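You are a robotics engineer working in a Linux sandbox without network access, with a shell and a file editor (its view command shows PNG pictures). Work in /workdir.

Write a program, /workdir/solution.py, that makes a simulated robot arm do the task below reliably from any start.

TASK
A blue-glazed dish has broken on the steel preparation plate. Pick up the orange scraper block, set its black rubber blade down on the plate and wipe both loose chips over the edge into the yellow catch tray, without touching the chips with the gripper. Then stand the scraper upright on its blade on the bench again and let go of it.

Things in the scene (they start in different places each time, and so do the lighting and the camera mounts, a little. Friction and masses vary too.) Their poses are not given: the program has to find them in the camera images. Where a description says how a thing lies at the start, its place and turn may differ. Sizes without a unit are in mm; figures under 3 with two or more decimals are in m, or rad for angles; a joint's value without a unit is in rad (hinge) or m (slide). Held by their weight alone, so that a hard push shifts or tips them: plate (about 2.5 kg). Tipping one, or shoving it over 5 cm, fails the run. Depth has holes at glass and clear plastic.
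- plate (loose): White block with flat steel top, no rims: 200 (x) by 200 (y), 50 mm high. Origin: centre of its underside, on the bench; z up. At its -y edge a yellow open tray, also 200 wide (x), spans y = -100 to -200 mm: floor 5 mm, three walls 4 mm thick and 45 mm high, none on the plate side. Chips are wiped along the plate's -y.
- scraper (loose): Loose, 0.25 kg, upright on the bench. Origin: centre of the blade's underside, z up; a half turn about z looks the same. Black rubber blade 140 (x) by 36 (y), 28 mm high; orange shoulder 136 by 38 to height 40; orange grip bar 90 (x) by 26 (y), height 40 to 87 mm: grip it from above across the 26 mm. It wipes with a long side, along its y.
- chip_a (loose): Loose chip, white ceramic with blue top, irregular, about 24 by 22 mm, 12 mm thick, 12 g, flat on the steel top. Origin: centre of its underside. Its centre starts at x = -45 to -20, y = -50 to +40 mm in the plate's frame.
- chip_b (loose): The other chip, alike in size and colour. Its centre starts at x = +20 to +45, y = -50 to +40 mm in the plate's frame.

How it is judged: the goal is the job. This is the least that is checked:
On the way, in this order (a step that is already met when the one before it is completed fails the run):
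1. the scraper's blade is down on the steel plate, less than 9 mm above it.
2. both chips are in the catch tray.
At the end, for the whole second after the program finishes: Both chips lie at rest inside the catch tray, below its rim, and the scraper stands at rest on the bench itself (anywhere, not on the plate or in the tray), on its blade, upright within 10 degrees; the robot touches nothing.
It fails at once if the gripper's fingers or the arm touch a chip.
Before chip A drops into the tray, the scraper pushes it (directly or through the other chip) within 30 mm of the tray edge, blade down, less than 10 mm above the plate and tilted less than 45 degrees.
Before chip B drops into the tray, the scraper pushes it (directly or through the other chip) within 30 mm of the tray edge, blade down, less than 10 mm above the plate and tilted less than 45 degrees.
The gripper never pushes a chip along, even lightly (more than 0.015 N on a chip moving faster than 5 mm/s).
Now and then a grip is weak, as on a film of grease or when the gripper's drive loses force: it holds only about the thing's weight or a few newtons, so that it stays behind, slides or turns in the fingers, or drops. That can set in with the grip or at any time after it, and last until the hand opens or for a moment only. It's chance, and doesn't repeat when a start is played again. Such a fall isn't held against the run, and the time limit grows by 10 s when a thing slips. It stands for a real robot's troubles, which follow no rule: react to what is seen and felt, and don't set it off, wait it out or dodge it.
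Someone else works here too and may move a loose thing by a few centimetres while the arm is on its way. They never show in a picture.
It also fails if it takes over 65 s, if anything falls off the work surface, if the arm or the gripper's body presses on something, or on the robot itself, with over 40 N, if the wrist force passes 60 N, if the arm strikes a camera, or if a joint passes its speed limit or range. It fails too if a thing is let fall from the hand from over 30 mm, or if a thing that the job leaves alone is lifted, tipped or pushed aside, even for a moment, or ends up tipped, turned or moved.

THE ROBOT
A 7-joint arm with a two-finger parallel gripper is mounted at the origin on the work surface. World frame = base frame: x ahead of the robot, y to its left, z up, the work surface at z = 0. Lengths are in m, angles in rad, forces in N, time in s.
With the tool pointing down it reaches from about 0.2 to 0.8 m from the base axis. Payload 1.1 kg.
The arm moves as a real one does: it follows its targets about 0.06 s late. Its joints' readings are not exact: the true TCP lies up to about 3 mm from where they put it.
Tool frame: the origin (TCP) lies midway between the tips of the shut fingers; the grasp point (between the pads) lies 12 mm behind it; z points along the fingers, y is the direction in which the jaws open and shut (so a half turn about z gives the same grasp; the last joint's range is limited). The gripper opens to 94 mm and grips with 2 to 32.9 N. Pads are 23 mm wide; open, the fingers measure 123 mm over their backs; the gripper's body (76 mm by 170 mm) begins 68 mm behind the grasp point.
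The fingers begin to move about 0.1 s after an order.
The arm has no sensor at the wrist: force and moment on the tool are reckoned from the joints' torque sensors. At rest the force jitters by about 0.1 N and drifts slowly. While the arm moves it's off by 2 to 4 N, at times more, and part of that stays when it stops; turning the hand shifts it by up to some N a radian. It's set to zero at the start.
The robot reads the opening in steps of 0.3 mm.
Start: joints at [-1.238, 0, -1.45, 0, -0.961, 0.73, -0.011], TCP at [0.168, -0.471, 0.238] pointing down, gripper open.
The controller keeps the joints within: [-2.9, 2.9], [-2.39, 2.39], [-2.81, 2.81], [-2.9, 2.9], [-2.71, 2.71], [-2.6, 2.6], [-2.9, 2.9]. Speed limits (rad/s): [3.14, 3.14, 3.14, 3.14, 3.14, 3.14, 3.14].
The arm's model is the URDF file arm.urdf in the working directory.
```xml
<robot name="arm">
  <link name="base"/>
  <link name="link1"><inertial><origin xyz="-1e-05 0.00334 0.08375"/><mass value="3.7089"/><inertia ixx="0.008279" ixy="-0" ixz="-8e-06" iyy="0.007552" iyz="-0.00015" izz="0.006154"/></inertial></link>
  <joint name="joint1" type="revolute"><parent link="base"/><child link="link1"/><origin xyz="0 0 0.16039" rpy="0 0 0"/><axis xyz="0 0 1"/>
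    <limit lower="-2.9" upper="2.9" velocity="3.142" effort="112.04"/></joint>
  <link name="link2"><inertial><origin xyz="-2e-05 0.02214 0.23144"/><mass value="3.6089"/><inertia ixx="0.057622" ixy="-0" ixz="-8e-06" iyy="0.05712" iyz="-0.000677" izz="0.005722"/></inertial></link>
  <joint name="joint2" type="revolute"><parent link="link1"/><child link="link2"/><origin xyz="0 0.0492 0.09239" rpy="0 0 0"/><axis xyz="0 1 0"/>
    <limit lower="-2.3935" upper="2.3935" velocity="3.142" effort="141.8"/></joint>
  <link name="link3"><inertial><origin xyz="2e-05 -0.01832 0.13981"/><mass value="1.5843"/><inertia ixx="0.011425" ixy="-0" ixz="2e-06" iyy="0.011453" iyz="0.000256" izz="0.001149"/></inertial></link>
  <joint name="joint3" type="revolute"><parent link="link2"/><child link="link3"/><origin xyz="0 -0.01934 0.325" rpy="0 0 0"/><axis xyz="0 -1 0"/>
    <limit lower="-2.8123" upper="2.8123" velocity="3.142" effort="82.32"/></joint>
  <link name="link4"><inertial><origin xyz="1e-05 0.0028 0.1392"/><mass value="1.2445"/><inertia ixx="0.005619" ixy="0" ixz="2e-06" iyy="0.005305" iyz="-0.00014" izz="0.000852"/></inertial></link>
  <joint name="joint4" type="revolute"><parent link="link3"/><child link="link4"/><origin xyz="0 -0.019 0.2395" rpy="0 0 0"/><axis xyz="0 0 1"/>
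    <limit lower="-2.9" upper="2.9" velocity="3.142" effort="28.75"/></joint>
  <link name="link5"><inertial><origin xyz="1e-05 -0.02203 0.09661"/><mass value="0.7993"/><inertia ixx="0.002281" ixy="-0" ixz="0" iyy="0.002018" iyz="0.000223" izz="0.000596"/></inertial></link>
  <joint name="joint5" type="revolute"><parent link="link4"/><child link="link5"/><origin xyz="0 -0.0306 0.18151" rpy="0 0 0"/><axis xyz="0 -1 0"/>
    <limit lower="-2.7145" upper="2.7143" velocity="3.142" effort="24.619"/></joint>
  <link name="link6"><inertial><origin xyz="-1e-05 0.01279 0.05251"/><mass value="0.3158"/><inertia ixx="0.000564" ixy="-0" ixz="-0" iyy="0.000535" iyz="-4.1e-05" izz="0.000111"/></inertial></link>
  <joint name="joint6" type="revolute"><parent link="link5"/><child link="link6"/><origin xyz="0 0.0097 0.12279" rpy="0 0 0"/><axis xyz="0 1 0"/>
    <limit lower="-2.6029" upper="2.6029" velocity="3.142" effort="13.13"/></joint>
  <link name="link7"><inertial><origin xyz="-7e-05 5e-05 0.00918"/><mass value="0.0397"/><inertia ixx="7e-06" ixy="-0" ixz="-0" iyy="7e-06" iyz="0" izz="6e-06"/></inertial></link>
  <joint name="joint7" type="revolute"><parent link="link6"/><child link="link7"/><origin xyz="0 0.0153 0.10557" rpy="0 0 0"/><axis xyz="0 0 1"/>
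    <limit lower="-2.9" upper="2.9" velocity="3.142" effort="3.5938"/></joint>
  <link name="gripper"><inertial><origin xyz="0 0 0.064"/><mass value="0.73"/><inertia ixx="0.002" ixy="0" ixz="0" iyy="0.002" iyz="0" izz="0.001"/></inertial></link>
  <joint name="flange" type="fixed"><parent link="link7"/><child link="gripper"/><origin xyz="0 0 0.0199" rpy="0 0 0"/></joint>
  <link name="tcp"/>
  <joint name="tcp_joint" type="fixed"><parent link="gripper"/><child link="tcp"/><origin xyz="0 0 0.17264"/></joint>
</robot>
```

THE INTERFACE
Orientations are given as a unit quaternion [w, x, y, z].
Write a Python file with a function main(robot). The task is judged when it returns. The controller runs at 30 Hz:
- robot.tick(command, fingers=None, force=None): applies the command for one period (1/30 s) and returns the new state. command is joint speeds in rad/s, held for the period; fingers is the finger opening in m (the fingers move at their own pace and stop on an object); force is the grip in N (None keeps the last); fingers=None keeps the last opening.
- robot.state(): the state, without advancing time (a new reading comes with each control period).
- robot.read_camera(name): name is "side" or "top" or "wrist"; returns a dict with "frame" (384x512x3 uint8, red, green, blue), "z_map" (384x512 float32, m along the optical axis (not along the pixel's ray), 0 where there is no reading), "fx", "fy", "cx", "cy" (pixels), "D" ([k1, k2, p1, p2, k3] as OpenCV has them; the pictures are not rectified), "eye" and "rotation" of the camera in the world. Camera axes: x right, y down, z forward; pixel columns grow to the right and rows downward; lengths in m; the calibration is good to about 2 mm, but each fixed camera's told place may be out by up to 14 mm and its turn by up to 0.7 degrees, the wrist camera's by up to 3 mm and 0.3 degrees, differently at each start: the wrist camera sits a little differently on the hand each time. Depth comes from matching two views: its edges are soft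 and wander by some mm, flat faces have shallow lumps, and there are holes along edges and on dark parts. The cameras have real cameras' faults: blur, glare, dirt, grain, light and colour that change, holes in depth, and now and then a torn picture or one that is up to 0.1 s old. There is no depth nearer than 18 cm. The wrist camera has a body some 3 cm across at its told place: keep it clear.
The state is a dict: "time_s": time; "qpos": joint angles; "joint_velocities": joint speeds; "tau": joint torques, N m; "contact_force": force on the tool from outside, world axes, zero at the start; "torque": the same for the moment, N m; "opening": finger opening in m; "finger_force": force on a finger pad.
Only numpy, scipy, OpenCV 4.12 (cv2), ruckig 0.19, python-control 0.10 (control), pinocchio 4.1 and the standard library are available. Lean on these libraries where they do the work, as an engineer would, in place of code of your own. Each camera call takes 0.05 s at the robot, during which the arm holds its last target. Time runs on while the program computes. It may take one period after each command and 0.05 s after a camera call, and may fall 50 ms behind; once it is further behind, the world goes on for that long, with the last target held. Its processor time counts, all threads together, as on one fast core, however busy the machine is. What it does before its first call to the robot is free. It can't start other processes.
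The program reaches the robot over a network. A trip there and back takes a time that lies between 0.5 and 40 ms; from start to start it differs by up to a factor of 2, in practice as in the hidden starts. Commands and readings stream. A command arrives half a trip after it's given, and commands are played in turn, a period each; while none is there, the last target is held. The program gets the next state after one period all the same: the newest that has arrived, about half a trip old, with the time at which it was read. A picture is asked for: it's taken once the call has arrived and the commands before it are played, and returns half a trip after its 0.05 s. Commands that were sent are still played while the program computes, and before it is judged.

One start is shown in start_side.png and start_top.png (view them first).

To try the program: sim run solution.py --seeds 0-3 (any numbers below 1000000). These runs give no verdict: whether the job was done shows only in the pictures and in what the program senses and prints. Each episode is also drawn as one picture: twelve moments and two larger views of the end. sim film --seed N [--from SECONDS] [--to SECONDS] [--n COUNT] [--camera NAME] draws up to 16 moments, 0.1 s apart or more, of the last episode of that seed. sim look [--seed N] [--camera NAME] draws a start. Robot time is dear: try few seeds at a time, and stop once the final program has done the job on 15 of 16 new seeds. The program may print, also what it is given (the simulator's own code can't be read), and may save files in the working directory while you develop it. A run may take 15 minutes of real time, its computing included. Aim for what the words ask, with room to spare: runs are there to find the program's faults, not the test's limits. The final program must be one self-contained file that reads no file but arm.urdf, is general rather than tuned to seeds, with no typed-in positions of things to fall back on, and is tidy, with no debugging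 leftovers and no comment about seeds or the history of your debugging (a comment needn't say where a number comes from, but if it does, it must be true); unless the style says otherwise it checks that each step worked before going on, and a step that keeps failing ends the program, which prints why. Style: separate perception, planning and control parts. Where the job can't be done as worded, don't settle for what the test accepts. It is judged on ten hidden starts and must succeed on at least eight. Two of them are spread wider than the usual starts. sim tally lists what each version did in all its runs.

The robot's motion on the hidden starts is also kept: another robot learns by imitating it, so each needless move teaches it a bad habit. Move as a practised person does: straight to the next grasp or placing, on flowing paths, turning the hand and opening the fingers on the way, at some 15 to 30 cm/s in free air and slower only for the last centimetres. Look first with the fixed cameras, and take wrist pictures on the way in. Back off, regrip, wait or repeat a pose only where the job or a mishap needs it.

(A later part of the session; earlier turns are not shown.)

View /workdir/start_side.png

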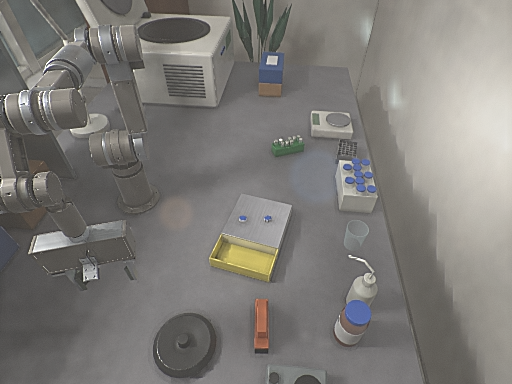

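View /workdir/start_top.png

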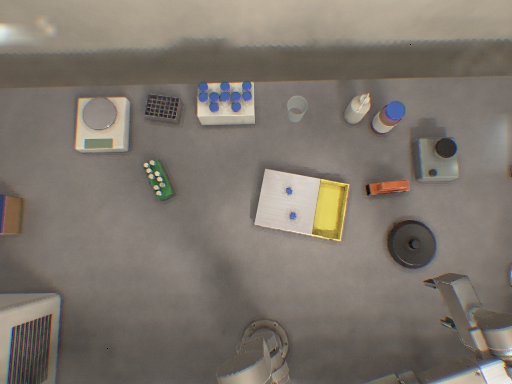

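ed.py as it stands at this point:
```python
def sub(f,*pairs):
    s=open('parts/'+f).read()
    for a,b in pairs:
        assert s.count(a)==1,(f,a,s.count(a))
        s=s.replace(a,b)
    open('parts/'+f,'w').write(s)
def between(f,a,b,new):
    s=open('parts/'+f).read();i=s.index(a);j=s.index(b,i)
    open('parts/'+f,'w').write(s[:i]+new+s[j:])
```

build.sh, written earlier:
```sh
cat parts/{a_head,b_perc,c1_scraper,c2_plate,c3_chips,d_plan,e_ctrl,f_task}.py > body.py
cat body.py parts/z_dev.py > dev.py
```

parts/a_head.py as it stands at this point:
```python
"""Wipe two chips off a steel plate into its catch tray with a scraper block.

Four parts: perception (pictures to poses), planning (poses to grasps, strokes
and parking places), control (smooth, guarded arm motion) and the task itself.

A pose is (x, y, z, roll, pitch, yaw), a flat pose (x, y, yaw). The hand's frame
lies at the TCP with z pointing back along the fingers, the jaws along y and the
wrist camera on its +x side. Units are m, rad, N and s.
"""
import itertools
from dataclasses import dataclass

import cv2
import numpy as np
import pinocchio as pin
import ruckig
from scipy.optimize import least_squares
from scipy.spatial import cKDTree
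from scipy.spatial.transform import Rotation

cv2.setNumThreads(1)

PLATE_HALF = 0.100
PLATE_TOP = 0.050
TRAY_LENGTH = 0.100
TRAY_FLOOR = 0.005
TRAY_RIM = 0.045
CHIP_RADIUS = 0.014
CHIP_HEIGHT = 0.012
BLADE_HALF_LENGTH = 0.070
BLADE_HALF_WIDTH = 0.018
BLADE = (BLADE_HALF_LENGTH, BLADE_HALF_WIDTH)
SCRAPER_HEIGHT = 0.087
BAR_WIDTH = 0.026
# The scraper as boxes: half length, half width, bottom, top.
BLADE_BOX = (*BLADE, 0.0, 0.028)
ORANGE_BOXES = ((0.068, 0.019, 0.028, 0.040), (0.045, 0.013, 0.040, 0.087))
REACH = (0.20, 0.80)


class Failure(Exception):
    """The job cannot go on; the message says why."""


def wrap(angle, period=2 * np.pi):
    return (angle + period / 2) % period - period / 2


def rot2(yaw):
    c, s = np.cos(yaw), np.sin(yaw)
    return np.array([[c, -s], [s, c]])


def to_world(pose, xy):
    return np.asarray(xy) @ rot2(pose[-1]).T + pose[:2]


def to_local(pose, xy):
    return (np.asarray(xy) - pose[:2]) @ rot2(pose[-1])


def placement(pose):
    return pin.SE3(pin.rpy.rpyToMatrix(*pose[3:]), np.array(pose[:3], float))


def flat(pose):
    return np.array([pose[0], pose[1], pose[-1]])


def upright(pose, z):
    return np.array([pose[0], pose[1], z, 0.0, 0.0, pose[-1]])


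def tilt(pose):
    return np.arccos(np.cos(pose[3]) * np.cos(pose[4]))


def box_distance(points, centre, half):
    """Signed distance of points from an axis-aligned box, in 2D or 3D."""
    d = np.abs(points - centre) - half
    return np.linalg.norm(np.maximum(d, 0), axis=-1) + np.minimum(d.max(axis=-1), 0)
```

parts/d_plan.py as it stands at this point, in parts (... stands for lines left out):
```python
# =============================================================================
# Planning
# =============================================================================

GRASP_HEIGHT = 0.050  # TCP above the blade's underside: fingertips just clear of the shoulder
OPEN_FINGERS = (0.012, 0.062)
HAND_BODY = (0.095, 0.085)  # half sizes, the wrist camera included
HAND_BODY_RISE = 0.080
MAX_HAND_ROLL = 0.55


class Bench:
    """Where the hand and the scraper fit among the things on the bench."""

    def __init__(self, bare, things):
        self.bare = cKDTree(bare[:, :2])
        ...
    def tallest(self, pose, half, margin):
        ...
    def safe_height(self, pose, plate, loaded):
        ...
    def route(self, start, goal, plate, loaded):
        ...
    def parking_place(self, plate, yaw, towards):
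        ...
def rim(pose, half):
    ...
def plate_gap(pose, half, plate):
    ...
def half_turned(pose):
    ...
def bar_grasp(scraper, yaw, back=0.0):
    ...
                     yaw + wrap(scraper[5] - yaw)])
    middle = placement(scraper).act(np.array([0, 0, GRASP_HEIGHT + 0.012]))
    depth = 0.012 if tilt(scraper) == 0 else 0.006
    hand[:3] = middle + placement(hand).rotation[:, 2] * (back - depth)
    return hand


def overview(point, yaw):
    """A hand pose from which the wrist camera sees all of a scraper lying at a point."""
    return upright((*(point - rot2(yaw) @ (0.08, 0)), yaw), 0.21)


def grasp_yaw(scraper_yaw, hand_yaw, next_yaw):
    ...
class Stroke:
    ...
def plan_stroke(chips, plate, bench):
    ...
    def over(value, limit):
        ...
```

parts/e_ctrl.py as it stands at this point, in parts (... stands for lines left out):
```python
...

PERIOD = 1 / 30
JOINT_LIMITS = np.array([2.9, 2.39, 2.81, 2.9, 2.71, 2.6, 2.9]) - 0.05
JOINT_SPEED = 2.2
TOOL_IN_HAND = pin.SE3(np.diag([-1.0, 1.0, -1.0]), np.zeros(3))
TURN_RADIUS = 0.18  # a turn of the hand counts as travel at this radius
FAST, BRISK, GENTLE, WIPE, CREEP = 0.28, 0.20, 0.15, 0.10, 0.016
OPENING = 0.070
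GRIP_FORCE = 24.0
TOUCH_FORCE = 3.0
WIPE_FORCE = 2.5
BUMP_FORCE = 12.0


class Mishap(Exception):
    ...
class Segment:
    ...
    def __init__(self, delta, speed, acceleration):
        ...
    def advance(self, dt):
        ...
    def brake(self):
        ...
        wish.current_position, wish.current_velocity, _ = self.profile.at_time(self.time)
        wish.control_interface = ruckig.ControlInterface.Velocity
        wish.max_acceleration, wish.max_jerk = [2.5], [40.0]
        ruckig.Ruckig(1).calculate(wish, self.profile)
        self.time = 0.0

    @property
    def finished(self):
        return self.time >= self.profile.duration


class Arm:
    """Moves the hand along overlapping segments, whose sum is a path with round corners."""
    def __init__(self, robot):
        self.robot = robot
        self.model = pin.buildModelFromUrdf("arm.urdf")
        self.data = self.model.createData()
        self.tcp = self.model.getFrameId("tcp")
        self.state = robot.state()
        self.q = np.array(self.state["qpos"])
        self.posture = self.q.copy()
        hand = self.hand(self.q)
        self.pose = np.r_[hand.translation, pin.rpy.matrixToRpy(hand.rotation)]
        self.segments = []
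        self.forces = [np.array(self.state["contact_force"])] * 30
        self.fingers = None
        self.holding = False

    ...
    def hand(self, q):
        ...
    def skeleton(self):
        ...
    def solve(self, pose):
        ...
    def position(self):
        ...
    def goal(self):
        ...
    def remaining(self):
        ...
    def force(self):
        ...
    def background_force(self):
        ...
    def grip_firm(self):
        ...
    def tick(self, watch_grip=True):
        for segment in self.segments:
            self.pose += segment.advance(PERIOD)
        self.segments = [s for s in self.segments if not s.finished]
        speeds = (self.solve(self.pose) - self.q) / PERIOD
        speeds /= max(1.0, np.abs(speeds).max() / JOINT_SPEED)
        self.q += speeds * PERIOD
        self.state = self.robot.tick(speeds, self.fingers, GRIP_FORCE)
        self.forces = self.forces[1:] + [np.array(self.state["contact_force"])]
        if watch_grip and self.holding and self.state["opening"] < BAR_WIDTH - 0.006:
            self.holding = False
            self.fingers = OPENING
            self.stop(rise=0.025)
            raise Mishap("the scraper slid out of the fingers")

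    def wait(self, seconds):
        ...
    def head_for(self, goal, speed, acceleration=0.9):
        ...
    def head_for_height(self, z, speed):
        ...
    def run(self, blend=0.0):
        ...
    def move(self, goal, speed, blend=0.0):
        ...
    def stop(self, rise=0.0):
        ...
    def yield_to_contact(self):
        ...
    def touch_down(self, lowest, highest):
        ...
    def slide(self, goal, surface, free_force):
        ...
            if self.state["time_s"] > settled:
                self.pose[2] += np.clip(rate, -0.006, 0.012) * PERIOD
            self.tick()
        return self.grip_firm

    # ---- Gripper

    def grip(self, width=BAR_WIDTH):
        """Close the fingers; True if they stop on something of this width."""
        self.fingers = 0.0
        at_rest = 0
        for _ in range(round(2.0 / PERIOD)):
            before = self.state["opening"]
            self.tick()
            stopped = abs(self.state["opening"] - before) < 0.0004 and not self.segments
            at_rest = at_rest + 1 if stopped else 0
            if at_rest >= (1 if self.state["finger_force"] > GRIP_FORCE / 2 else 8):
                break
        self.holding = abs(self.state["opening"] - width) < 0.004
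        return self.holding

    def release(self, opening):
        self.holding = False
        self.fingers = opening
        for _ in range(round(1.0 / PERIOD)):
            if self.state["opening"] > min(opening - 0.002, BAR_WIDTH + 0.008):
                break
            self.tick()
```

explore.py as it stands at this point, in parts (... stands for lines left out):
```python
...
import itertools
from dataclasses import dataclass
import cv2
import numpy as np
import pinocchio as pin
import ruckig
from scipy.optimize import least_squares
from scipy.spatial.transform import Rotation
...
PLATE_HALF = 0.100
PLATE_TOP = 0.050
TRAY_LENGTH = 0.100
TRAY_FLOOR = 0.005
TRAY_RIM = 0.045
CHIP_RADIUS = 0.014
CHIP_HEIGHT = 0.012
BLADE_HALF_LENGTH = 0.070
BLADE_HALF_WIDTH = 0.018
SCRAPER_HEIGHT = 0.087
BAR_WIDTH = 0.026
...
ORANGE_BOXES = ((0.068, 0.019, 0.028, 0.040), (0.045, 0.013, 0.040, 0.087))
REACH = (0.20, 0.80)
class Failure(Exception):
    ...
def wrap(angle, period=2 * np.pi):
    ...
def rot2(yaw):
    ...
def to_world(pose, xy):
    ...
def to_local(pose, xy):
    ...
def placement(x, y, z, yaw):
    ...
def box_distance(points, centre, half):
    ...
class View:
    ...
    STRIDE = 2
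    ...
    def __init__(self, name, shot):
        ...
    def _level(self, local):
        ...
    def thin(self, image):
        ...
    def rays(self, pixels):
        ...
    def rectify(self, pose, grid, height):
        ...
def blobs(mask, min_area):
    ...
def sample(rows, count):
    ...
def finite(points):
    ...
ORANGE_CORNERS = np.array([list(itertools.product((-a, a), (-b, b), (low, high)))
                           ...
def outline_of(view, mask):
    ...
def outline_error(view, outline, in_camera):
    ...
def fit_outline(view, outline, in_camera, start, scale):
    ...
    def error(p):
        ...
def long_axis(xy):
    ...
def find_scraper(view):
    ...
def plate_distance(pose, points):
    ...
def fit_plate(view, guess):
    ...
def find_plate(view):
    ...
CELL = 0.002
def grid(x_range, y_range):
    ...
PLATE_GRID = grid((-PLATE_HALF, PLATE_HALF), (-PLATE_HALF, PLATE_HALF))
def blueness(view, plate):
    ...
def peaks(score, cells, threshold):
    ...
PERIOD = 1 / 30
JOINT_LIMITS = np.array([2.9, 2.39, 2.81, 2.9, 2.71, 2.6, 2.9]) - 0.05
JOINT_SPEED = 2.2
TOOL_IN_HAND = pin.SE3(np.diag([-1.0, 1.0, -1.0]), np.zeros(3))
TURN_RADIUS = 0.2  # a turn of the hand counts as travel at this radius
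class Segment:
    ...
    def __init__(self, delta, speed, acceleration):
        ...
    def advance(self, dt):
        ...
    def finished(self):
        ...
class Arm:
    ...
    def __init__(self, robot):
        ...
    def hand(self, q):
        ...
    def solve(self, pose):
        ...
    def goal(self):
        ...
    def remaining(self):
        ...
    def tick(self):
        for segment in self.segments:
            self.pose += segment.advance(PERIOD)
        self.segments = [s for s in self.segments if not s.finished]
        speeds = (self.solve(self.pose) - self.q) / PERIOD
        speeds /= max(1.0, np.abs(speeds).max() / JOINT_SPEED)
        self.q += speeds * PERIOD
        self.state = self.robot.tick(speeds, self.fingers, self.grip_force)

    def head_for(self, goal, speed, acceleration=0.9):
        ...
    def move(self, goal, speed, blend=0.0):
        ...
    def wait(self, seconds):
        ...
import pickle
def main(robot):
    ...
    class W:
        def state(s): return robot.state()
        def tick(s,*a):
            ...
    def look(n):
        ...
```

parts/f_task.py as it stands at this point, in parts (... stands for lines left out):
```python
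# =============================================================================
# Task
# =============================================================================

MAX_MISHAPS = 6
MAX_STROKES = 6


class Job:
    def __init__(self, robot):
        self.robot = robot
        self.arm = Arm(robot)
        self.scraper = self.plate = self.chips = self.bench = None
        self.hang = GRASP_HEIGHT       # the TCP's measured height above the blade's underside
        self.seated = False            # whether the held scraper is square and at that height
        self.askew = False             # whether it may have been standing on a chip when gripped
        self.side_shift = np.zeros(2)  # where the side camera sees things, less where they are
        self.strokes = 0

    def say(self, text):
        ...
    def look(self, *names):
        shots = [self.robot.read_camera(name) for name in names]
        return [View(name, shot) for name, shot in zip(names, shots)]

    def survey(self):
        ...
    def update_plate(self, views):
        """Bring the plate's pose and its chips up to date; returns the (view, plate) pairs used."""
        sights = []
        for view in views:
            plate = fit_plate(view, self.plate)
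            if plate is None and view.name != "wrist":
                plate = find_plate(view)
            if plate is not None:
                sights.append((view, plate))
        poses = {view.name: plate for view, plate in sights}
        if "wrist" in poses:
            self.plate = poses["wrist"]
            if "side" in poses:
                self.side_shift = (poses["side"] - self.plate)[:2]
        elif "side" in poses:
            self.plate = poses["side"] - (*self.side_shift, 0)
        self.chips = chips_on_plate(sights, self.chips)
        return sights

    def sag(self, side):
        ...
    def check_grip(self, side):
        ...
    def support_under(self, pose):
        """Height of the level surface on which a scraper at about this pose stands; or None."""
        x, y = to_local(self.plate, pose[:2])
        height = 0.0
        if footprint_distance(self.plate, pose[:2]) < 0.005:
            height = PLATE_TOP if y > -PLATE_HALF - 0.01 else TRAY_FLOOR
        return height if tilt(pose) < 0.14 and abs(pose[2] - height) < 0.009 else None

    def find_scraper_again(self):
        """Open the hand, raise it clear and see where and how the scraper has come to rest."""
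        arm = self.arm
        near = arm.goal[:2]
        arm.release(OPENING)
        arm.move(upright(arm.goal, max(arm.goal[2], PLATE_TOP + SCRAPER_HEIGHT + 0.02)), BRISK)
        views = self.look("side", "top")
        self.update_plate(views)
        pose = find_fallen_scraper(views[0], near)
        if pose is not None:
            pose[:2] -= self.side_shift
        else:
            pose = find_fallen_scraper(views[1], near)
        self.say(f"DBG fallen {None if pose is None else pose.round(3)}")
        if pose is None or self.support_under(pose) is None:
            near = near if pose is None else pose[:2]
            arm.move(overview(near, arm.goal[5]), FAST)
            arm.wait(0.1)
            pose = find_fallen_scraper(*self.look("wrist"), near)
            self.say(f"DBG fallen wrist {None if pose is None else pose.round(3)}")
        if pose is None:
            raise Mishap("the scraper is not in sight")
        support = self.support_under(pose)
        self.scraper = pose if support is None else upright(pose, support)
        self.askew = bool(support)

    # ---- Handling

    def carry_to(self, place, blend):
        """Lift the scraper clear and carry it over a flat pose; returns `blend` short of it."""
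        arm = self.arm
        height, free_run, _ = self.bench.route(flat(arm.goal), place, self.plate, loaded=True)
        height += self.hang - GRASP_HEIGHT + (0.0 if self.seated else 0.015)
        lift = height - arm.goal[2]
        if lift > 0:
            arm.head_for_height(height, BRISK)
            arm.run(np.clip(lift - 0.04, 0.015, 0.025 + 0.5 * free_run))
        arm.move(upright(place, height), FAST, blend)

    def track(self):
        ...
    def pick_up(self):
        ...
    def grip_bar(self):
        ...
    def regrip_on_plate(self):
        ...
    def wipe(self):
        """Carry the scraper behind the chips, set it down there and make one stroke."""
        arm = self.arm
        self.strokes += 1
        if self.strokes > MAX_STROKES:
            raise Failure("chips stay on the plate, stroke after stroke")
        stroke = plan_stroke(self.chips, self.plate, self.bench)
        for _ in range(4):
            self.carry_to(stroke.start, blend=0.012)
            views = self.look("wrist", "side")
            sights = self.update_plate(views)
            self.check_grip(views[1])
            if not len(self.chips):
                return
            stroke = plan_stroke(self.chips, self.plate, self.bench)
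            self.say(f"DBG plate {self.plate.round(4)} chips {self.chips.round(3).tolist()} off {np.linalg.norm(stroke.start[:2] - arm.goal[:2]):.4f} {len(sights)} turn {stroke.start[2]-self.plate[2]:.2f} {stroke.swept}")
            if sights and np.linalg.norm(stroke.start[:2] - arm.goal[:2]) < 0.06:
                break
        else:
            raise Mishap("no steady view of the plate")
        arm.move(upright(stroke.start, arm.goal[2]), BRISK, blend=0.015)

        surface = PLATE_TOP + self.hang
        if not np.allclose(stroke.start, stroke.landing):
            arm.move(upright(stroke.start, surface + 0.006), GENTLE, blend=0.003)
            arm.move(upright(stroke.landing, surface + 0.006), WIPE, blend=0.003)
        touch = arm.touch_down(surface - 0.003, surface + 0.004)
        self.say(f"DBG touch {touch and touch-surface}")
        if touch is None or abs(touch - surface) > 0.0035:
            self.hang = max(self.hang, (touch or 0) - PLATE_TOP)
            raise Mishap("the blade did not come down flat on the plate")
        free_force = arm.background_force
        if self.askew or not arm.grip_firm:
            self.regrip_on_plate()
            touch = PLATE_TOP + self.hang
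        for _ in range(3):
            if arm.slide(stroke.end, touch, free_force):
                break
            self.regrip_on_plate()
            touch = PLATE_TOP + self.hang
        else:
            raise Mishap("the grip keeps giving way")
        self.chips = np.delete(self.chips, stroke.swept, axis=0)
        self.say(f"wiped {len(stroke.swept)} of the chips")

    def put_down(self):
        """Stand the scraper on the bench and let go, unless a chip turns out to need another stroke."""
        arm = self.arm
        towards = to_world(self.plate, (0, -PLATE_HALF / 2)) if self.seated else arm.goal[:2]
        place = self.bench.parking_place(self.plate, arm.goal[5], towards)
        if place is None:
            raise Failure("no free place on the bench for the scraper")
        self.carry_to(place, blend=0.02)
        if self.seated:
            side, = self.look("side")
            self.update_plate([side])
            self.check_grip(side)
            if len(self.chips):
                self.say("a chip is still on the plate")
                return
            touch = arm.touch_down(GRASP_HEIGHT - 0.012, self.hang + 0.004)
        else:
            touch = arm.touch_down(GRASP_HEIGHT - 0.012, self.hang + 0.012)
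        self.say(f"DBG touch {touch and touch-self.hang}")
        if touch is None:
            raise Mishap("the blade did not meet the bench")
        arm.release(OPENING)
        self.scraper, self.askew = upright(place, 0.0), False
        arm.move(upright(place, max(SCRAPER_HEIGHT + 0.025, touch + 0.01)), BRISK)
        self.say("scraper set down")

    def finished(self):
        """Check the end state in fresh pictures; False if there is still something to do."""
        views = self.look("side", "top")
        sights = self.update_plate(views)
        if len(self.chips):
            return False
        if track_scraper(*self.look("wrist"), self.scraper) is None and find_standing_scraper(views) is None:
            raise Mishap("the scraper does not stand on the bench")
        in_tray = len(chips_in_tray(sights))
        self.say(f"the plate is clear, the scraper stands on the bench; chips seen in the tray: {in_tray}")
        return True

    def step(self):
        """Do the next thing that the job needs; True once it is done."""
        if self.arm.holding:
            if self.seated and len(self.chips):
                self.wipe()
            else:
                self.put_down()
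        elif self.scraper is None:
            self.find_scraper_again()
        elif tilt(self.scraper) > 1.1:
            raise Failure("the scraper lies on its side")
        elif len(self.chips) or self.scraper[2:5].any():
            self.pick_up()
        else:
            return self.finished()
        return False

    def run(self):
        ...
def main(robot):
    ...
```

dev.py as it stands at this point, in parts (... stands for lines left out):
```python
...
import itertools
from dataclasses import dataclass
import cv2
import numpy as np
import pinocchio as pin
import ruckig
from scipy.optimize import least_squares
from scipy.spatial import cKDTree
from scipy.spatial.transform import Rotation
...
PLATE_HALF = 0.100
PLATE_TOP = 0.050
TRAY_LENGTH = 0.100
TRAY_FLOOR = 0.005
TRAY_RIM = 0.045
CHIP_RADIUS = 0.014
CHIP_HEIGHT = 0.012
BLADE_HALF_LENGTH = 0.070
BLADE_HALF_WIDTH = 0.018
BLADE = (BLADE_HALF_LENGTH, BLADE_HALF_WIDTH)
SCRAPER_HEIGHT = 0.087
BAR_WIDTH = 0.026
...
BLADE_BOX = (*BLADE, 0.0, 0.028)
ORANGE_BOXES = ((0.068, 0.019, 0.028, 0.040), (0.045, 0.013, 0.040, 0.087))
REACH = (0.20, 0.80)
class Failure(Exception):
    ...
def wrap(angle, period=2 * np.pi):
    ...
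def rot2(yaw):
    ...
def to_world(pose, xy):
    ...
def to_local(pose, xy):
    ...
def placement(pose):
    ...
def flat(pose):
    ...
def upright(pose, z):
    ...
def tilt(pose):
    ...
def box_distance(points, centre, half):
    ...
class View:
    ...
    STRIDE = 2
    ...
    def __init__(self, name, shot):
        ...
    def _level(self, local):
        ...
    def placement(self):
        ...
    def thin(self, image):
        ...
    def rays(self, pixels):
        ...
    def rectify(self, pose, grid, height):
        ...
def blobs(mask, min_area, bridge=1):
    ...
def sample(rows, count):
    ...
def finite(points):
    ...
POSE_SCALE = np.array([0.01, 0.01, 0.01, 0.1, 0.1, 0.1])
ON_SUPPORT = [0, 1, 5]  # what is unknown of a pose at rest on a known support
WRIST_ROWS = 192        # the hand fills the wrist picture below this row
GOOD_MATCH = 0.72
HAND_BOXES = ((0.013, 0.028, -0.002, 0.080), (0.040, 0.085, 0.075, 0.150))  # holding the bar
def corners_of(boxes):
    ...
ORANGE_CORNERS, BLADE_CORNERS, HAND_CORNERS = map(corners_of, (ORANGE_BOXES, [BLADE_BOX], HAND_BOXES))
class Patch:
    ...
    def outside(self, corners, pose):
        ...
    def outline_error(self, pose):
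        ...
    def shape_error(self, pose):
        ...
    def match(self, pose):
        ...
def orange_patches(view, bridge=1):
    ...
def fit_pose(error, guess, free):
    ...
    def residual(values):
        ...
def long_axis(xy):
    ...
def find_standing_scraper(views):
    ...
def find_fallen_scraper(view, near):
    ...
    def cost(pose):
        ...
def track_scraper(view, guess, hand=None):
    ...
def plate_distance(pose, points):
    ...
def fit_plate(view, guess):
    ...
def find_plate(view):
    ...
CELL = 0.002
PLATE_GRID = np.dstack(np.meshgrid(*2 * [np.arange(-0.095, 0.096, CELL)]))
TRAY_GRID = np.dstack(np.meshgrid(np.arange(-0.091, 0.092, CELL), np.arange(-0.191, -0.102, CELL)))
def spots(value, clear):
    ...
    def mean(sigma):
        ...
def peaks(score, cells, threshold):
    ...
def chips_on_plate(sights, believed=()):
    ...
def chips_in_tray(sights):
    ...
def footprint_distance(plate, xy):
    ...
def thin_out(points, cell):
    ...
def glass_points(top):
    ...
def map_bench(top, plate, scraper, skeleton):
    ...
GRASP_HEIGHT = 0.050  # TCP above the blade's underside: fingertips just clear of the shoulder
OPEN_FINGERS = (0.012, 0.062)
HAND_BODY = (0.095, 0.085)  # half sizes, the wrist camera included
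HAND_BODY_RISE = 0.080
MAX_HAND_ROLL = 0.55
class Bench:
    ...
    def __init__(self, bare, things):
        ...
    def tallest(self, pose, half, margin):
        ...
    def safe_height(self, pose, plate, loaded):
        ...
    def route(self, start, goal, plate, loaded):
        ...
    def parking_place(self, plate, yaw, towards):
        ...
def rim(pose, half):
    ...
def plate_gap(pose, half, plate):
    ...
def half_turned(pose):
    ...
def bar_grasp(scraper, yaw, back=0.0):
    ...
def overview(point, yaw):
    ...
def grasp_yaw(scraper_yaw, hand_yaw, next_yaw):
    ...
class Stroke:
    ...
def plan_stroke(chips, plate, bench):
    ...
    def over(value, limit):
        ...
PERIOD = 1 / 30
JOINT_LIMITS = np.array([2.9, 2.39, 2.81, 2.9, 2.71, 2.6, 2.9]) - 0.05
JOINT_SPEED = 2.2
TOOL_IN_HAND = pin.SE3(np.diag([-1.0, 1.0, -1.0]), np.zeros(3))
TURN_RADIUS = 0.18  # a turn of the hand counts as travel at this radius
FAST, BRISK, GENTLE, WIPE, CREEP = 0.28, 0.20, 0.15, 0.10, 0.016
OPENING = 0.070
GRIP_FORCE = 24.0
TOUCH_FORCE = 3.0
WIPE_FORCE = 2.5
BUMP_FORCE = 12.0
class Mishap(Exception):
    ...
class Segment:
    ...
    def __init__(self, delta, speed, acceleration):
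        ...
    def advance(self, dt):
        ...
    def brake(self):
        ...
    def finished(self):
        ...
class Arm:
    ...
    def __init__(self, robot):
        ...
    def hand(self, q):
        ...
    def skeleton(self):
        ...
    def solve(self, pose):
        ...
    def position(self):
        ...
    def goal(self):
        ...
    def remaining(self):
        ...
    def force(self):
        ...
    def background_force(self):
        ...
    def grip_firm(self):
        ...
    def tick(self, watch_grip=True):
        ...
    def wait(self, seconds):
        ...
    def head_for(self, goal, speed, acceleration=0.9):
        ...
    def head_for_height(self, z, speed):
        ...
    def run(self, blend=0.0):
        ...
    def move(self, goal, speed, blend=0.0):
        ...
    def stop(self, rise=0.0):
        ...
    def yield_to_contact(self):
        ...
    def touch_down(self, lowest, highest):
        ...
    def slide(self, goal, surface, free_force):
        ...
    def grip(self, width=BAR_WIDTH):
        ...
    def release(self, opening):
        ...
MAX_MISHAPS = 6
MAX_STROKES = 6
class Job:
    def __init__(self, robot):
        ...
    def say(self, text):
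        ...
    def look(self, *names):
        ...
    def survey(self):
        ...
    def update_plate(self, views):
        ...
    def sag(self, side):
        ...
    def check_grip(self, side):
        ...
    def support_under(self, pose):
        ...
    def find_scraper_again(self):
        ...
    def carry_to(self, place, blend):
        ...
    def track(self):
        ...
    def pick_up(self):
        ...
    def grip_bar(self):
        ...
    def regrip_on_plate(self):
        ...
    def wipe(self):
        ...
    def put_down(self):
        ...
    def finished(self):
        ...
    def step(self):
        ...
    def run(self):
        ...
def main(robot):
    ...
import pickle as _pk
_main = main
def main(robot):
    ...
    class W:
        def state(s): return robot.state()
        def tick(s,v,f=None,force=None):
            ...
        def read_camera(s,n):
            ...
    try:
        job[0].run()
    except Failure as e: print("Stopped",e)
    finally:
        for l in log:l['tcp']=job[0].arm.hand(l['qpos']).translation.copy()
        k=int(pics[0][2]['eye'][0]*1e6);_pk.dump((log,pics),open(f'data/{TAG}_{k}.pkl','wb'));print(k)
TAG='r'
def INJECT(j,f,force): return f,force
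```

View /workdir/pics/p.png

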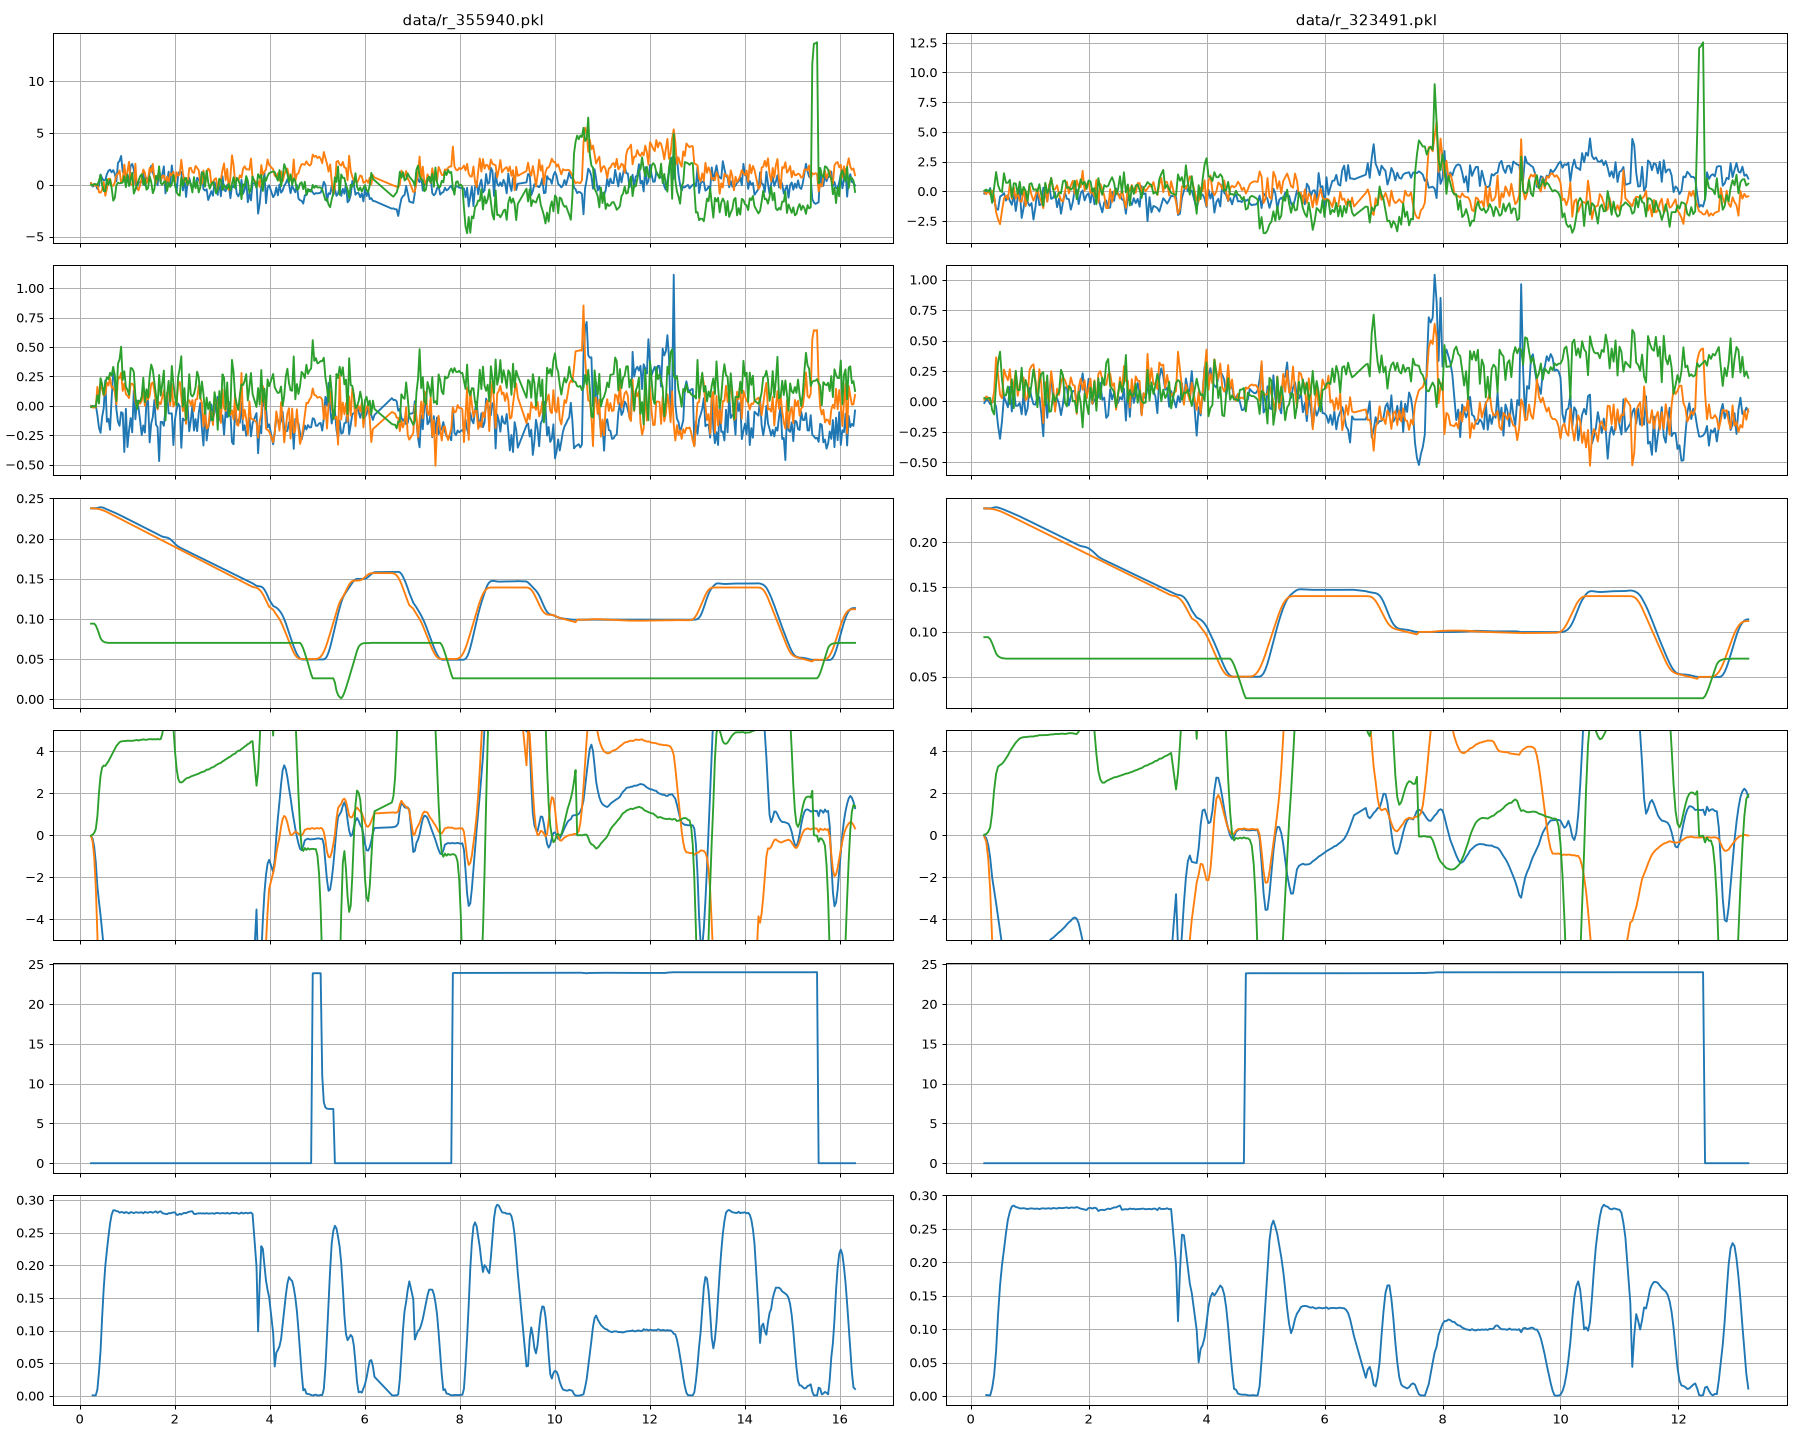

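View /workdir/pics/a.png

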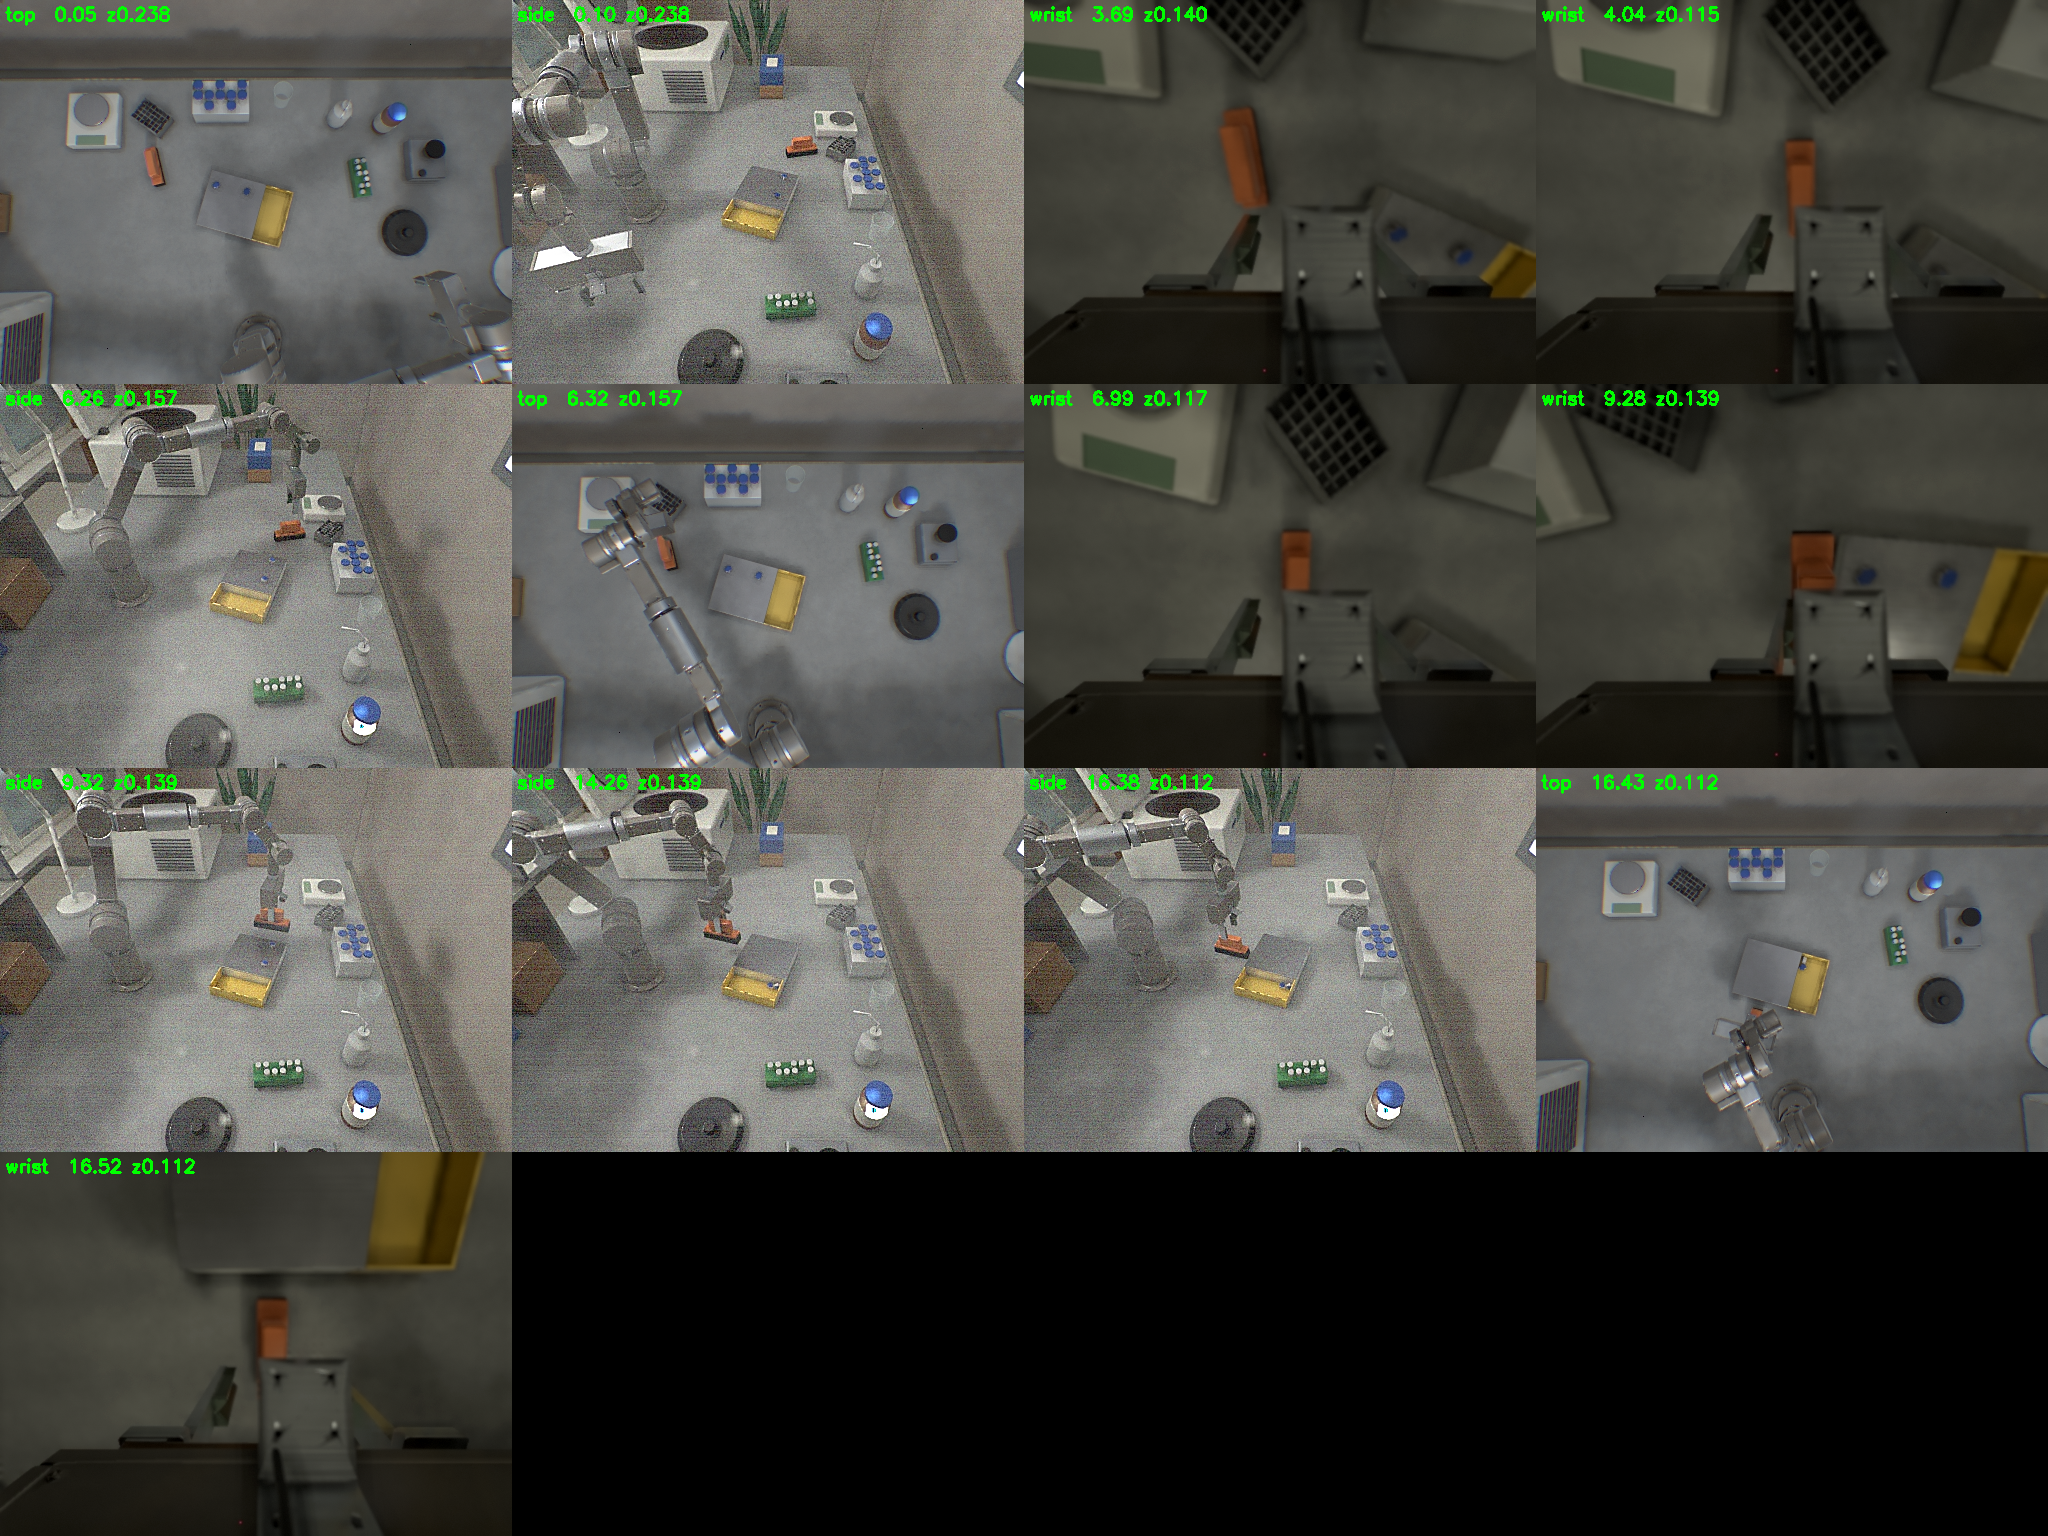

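```bash
cd /workdir; python3 - <<'E'
from ed import *
sub('a_head.py',("BAR_WIDTH = 0.026","BAR_LENGTH, BAR_WIDTH = 0.090, 0.026"))
sub('d_plan.py',('def overview(','''def end_grasp(scraper, yaw):
    """The hand pose, near a yaw, that pinches a lying scraper's bar by its ends, high on the bar."""
    pivot = placement(scraper).act(np.array([0, 0, PIVOT_HEIGHT]))
    return upright((*pivot[:2], yaw + wrap(scraper[5] + np.pi / 2 - yaw, np.pi)), pivot[2] - 0.009)


def overview('''),("HAND_BODY_RISE = 0.080\n","HAND_BODY_RISE = 0.080\nPIVOT_HEIGHT = 0.073  # well above the centre of mass, so that the scraper hangs upright from it\n"))
sub('e_ctrl.py',("OPENING = 0.070\nGRIP_FORCE = 24.0","OPENING, FULL_OPENING = 0.070, 0.094\nGRIP_FORCE = 24.0\nPINCH_FORCE = 4.0  # carries the scraper but lets it swing"),
("self.robot.tick(speeds, self.fingers, GRIP_FORCE)","self.robot.tick(speeds, self.fingers, self.grip_force)"),
("        self.fingers = None\n","        self.fingers, self.grip_force = None, GRIP_FORCE\n"),
('''    def grip(self, width=BAR_WIDTH):
        """Close the fingers; True if they stop on something of this width."""
        self.fingers = 0.0
''','''    def grip(self, width=BAR_WIDTH, force=GRIP_FORCE):
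        """Close the fingers; True if they stop on something of this width."""
        self.fingers, self.grip_force = 0.0, force
'''),('''self.state["finger_force"] > GRIP_FORCE / 2 else 8''','''self.state["finger_force"] > force / 2 else 8'''),
('''        self.fingers = opening
        for _ in range(round(1.0 / PERIOD)):
            if self.state["opening"] > min(opening - 0.002, BAR_WIDTH + 0.008):
''','''        self.fingers, self.grip_force = opening, GRIP_FORCE
        clear = min(opening - 0.001, self.state["opening"] + 0.008)
        for _ in range(round(1.0 / PERIOD)):
            if self.state["opening"] > clear:
'''))
sub('f_task.py',('''        shots = [self.robot.read_camera(name) for name in names]
''','''        shots = [self.robot.read_camera(name) for name in names]
        self.arm.state = self.robot.state()
'''),
('''            arm.run(np.clip(lift - 0.04, 0.015, 0.025 + 0.5 * free_run))
''','''            arm.run(np.clip(lift - 0.04, 0.015, 0.025 + 0.5 * free_run))
            if self.seated and len(self.chips) and not arm.grip_firm:
                raise Mishap("the grip has gone weak")
'''),
('''            raise Failure("the scraper lies on its side")''','''            self.stand_up()'''),
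('''    def finished(self):''','''    def stand_up(self):
        """Pinch a lying scraper's bar by its ends, lift it so that it swings upright, and set it down."""
        arm = self.arm
        self.say("the scraper lies on its side")
        if abs(self.scraper[4]) > 0.25:
            raise Failure("the scraper lies in a way that the gripper cannot take it")
        arm.fingers = FULL_OPENING
        outward = np.arctan2(self.scraper[1], self.scraper[0])
        grasp = end_grasp(self.scraper, outward)
        self.scraper = self.view_from_above(placement(self.scraper).act(np.array([0, 0, 0.04]))[:2], grasp[5])
        grasp = end_grasp(self.scraper, grasp[5])
        chips = to_world(self.plate, np.vstack([self.chips, self.caught]))
        if (box_distance(np.abs(to_local(grasp, chips)), (0, 0.054), (0.012, 0.008)) < CHIP_RADIUS).any():
            raise Failure("the scraper cannot be stood up without the fingers touching a chip")
        for shift in (0.0, 0.003, -0.003):  # the open fingers clear the bar by only 2 mm at each end
            spot = (*to_world(grasp, (0, shift)), grasp[5])
            arm.move(upright(spot, max(arm.goal[2] - 0.06, grasp[2] + 0.035)), BRISK, blend=0.002)
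            touch = arm.touch_down(grasp[2] + 0.004, grasp[2] + 0.03)
            self.say(f"DBG pinch {grasp.round(4)} {touch}")
            if touch is None or touch < grasp[2] + 0.008:
                break
        if not arm.grip(BAR_LENGTH, PINCH_FORCE):
            raise Mishap("the fingers did not close on the ends of the bar")
        place = self.free_place(grasp[5] + np.pi / 2, grasp[:2])
        height = self.bench.route(flat(self.scraper), place, self.plate, loaded=True)[0]
        arm.move(upright(arm.goal, height + PIVOT_HEIGHT - GRASP_HEIGHT), WIPE)
        arm.wait(0.4)
        arm.grip_force = GRIP_FORCE
        arm.move(upright((*place[:2], grasp[5]), arm.goal[2]), BRISK, blend=0.02)
        touch = arm.touch_down(GRASP_HEIGHT - 0.012, PIVOT_HEIGHT + 0.005)
        self.say(f"DBG stood {touch}")
        arm.release(FULL_OPENING)
        arm.wait(0.3)
        self.scraper = None

    def finished(self):'''),
('''        place = self.bench.parking_place(self.plate, arm.goal[5], towards)
        if place is None:
            raise Failure("no free place on the bench for the scraper")
''','''        place = self.free_place(arm.goal[5], towards)
'''),
('''    def put_down(self):''','''    def free_place(self, yaw, towards):
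        place = self.bench.parking_place(self.plate, yaw, towards)
        if place is None:
            raise Failure("no free place on the bench for the scraper")
        return place

    def put_down(self):'''),
('''        self.chips = chips_on_plate(sights, self.chips)
''','''        self.chips = chips_on_plate(sights, self.chips)
        self.caught = chips_in_tray(sights)[:2 - len(self.chips)]
'''),
('''        self.scraper = self.plate = self.chips = self.bench = None
''','''        self.scraper = self.plate = self.bench = None
        self.chips = self.caught = np.empty((0, 2))  # on the plate and in the tray, in the plate's frame
'''),
('''        in_tray = len(chips_in_tray(sights))
''',''),("{in_tray}","{len(self.caught)}"),('''        sights = self.update_plate(views)
        if len(self.chips):
            return False''','''        self.update_plate(views)
        if len(self.chips):
            return False'''))
between('f_task.py','    def find_scraper_again','    # ---- Handling','''    def view_from_above(self, point, yaw):
        """The scraper's pose as the wrist camera sees it from over a point."""
        self.arm.move(overview(point, yaw), FAST)
        self.arm.wait(0.1)
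        pose = find_fallen_scraper(*self.look("wrist"), point)
        self.say(f"DBG fallen wrist {None if pose is None else pose.round(3)}")
        if pose is None:
            raise Mishap("the scraper is not in sight")
        return pose

    def find_scraper_again(self):
        """Open the hand, raise it clear and see where and how the scraper has come to rest."""
        arm = self.arm
        near = arm.goal[:2]
        arm.release(max(OPENING, arm.fingers))
        arm.move(upright(arm.goal, max(arm.goal[2], PLATE_TOP + SCRAPER_HEIGHT + 0.015)), BRISK)
        views = self.look("side", "top")
        self.update_plate(views)
        pose = find_fallen_scraper(views[0], near)
        if pose is not None:
            pose[:2] -= self.side_shift
        else:
            pose = find_fallen_scraper(views[1], near)
        self.say(f"DBG fallen {None if pose is None else pose.round(3)}")
        if pose is None or (self.support_under(pose) is None and tilt(pose) < LYING):
            pose = self.view_from_above(near if pose is None else pose[:2], arm.goal[5])
        support = self.support_under(pose)
        self.scraper = pose if support is None else upright(pose, support)
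        self.askew = bool(support)

''')
sub('f_task.py',("tilt(self.scraper) > 1.1","tilt(self.scraper) > LYING"),("MAX_MISHAPS = 6","LYING = 1.1  # tilt beyond which the bar cannot be gripped from its top\nMAX_MISHAPS = 6"))
E
bash build.sh
cat > tip.py <<'E'
import sys
open('iT.py','w').write(open('dev.py').read()+'''
TAG="iT"
def INJECT(j,f,force): return f,force
_pu=Job.pick_up
_done=[]
def pu(self):
    _pu(self)
    if not _done:
        _done.append(1)
        a=self.arm
        a.move(upright(a.goal,0.085),BRISK)
        g=a.goal.copy(); g[3]=0.65*SIGN
        a.move(g,BRISK); a.release(0.09); a.move(g+[0,0,.06,0,0,0],BRISK)
        raise Mishap("test: tipped over")
Job.pick_up=pu
SIGN=1
''')
E
python3 tip.py; sim run iT.py --seeds 7,20
```

```text
seed 7: ran (18.71 s, 0.37 s of it while the program computed)
  peaks (forces smoothed over 0.04 s; joint_speed as a share of its limit): {'wrist_N': 6.96, 'joint_speed': 0.36}
  printed:
      0.1 s  DBG [ 0.45  -0.363  0.     0.     0.    -2.754] [ 0.455  0.059 -0.186] [[0.067, 0.054], [0.006, 0.076]]
      1.4 s  DBG seen [ 0.0033  0.0018  0.      0.      0.     -0.0258]
      1.8 s  DBG seen [ 0.0004 -0.0006  0.      0.      0.     -0.0016]
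      2.7 s  scraper gripped
      5.1 s  test: tipped over
      6.1 s  DBG fallen [ 4.640e-01 -3.300e-01 -1.000e-03 -4.800e-02  1.000e-03 -2.662e+00]
      6.4 s  DBG seen [-0.0014 -0.0023  0.      0.      0.      0.0147]
      6.8 s  DBG seen [ 0.0004  0.0009  0.      0.      0.     -0.0042]
      7.7 s  scraper gripped
     10.2 s  DBG grip [-0.0014  0.     -0.0036  0.     -0.0282  0.    ]
     10.2 s  DBG plate [ 0.4634  0.0602 -0.1916] chips [[0.069, 0.053], [0.009, 0.074]] off 0.0140 2 turn -0.04 [0, 1]
     11.5 s  DBG touch -0.0006164699469915075
     13.9 s  wiped 2 of the chips
     15.2 s  DBG grip [-0.0069  0.     -0.0002  0.      0.009   0.    ]
     16.4 s  DBG touch -0.00029227336202083953
     17.3 s  scraper set down
     17.4 s  the plate is clear, the scraper stands on the bench; chips seen in the tray: 2
    314975
seed 20: ran (17.45 s, 0.42 s of it while the program computed)
  peaks (forces smoothed over 0.04 s; joint_speed as a share of its limit): {'wrist_N': 13.05, 'joint_speed': 0.24}; upsets: ['scraper was moved 26 mm at 2.8 s']
  printed:
      0.1 s  DBG [ 0.618  0.274  0.     0.     0.    -3.045] [ 0.498 -0.075  0.025] [[-0.036, -0.07], [-0.011, -0.01]]
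      3.4 s  DBG seen [-0.0193  0.0147  0.      0.      0.      0.0114]
      3.9 s  DBG seen [ 0.0008  0.002   0.      0.      0.     -0.0263]
      4.8 s  scraper gripped
      5.7 s  the scraper slid out of the fingers
      6.6 s  DBG fallen [ 0.596  0.291 -0.004 -0.027  0.004  0.062]
      7.2 s  DBG seen [0.003  0.0006 0.     0.     0.     0.0171]
      8.1 s  scraper gripped
     10.1 s  DBG grip [-0.0002  0.      0.0028  0.     -0.0087  0.    ]
     10.1 s  DBG plate [ 0.4935 -0.0755  0.0127] chips [[-0.036, -0.072], [-0.01, -0.012]] off 0.0008 2 turn 0.00 [0, 1]
     11.1 s  DBG touch -2.200774907477887e-05
     12.7 s  wiped 2 of the chips
     13.9 s  DBG grip [ 0.0071  0.     -0.001   0.     -0.0091  0.    ]
     15.1 s  DBG touch -3.868093240694259e-05
     15.9 s  scraper set down
     16.1 s  the plate is clear, the scraper stands on the bench; chips seen in the tray: 2
    356925
seed 7 drawn, picture: /workdir/pics/film_31_7.png
seed 20 drawn, picture: /workdir/pics/film_31_20.png
2 run
```

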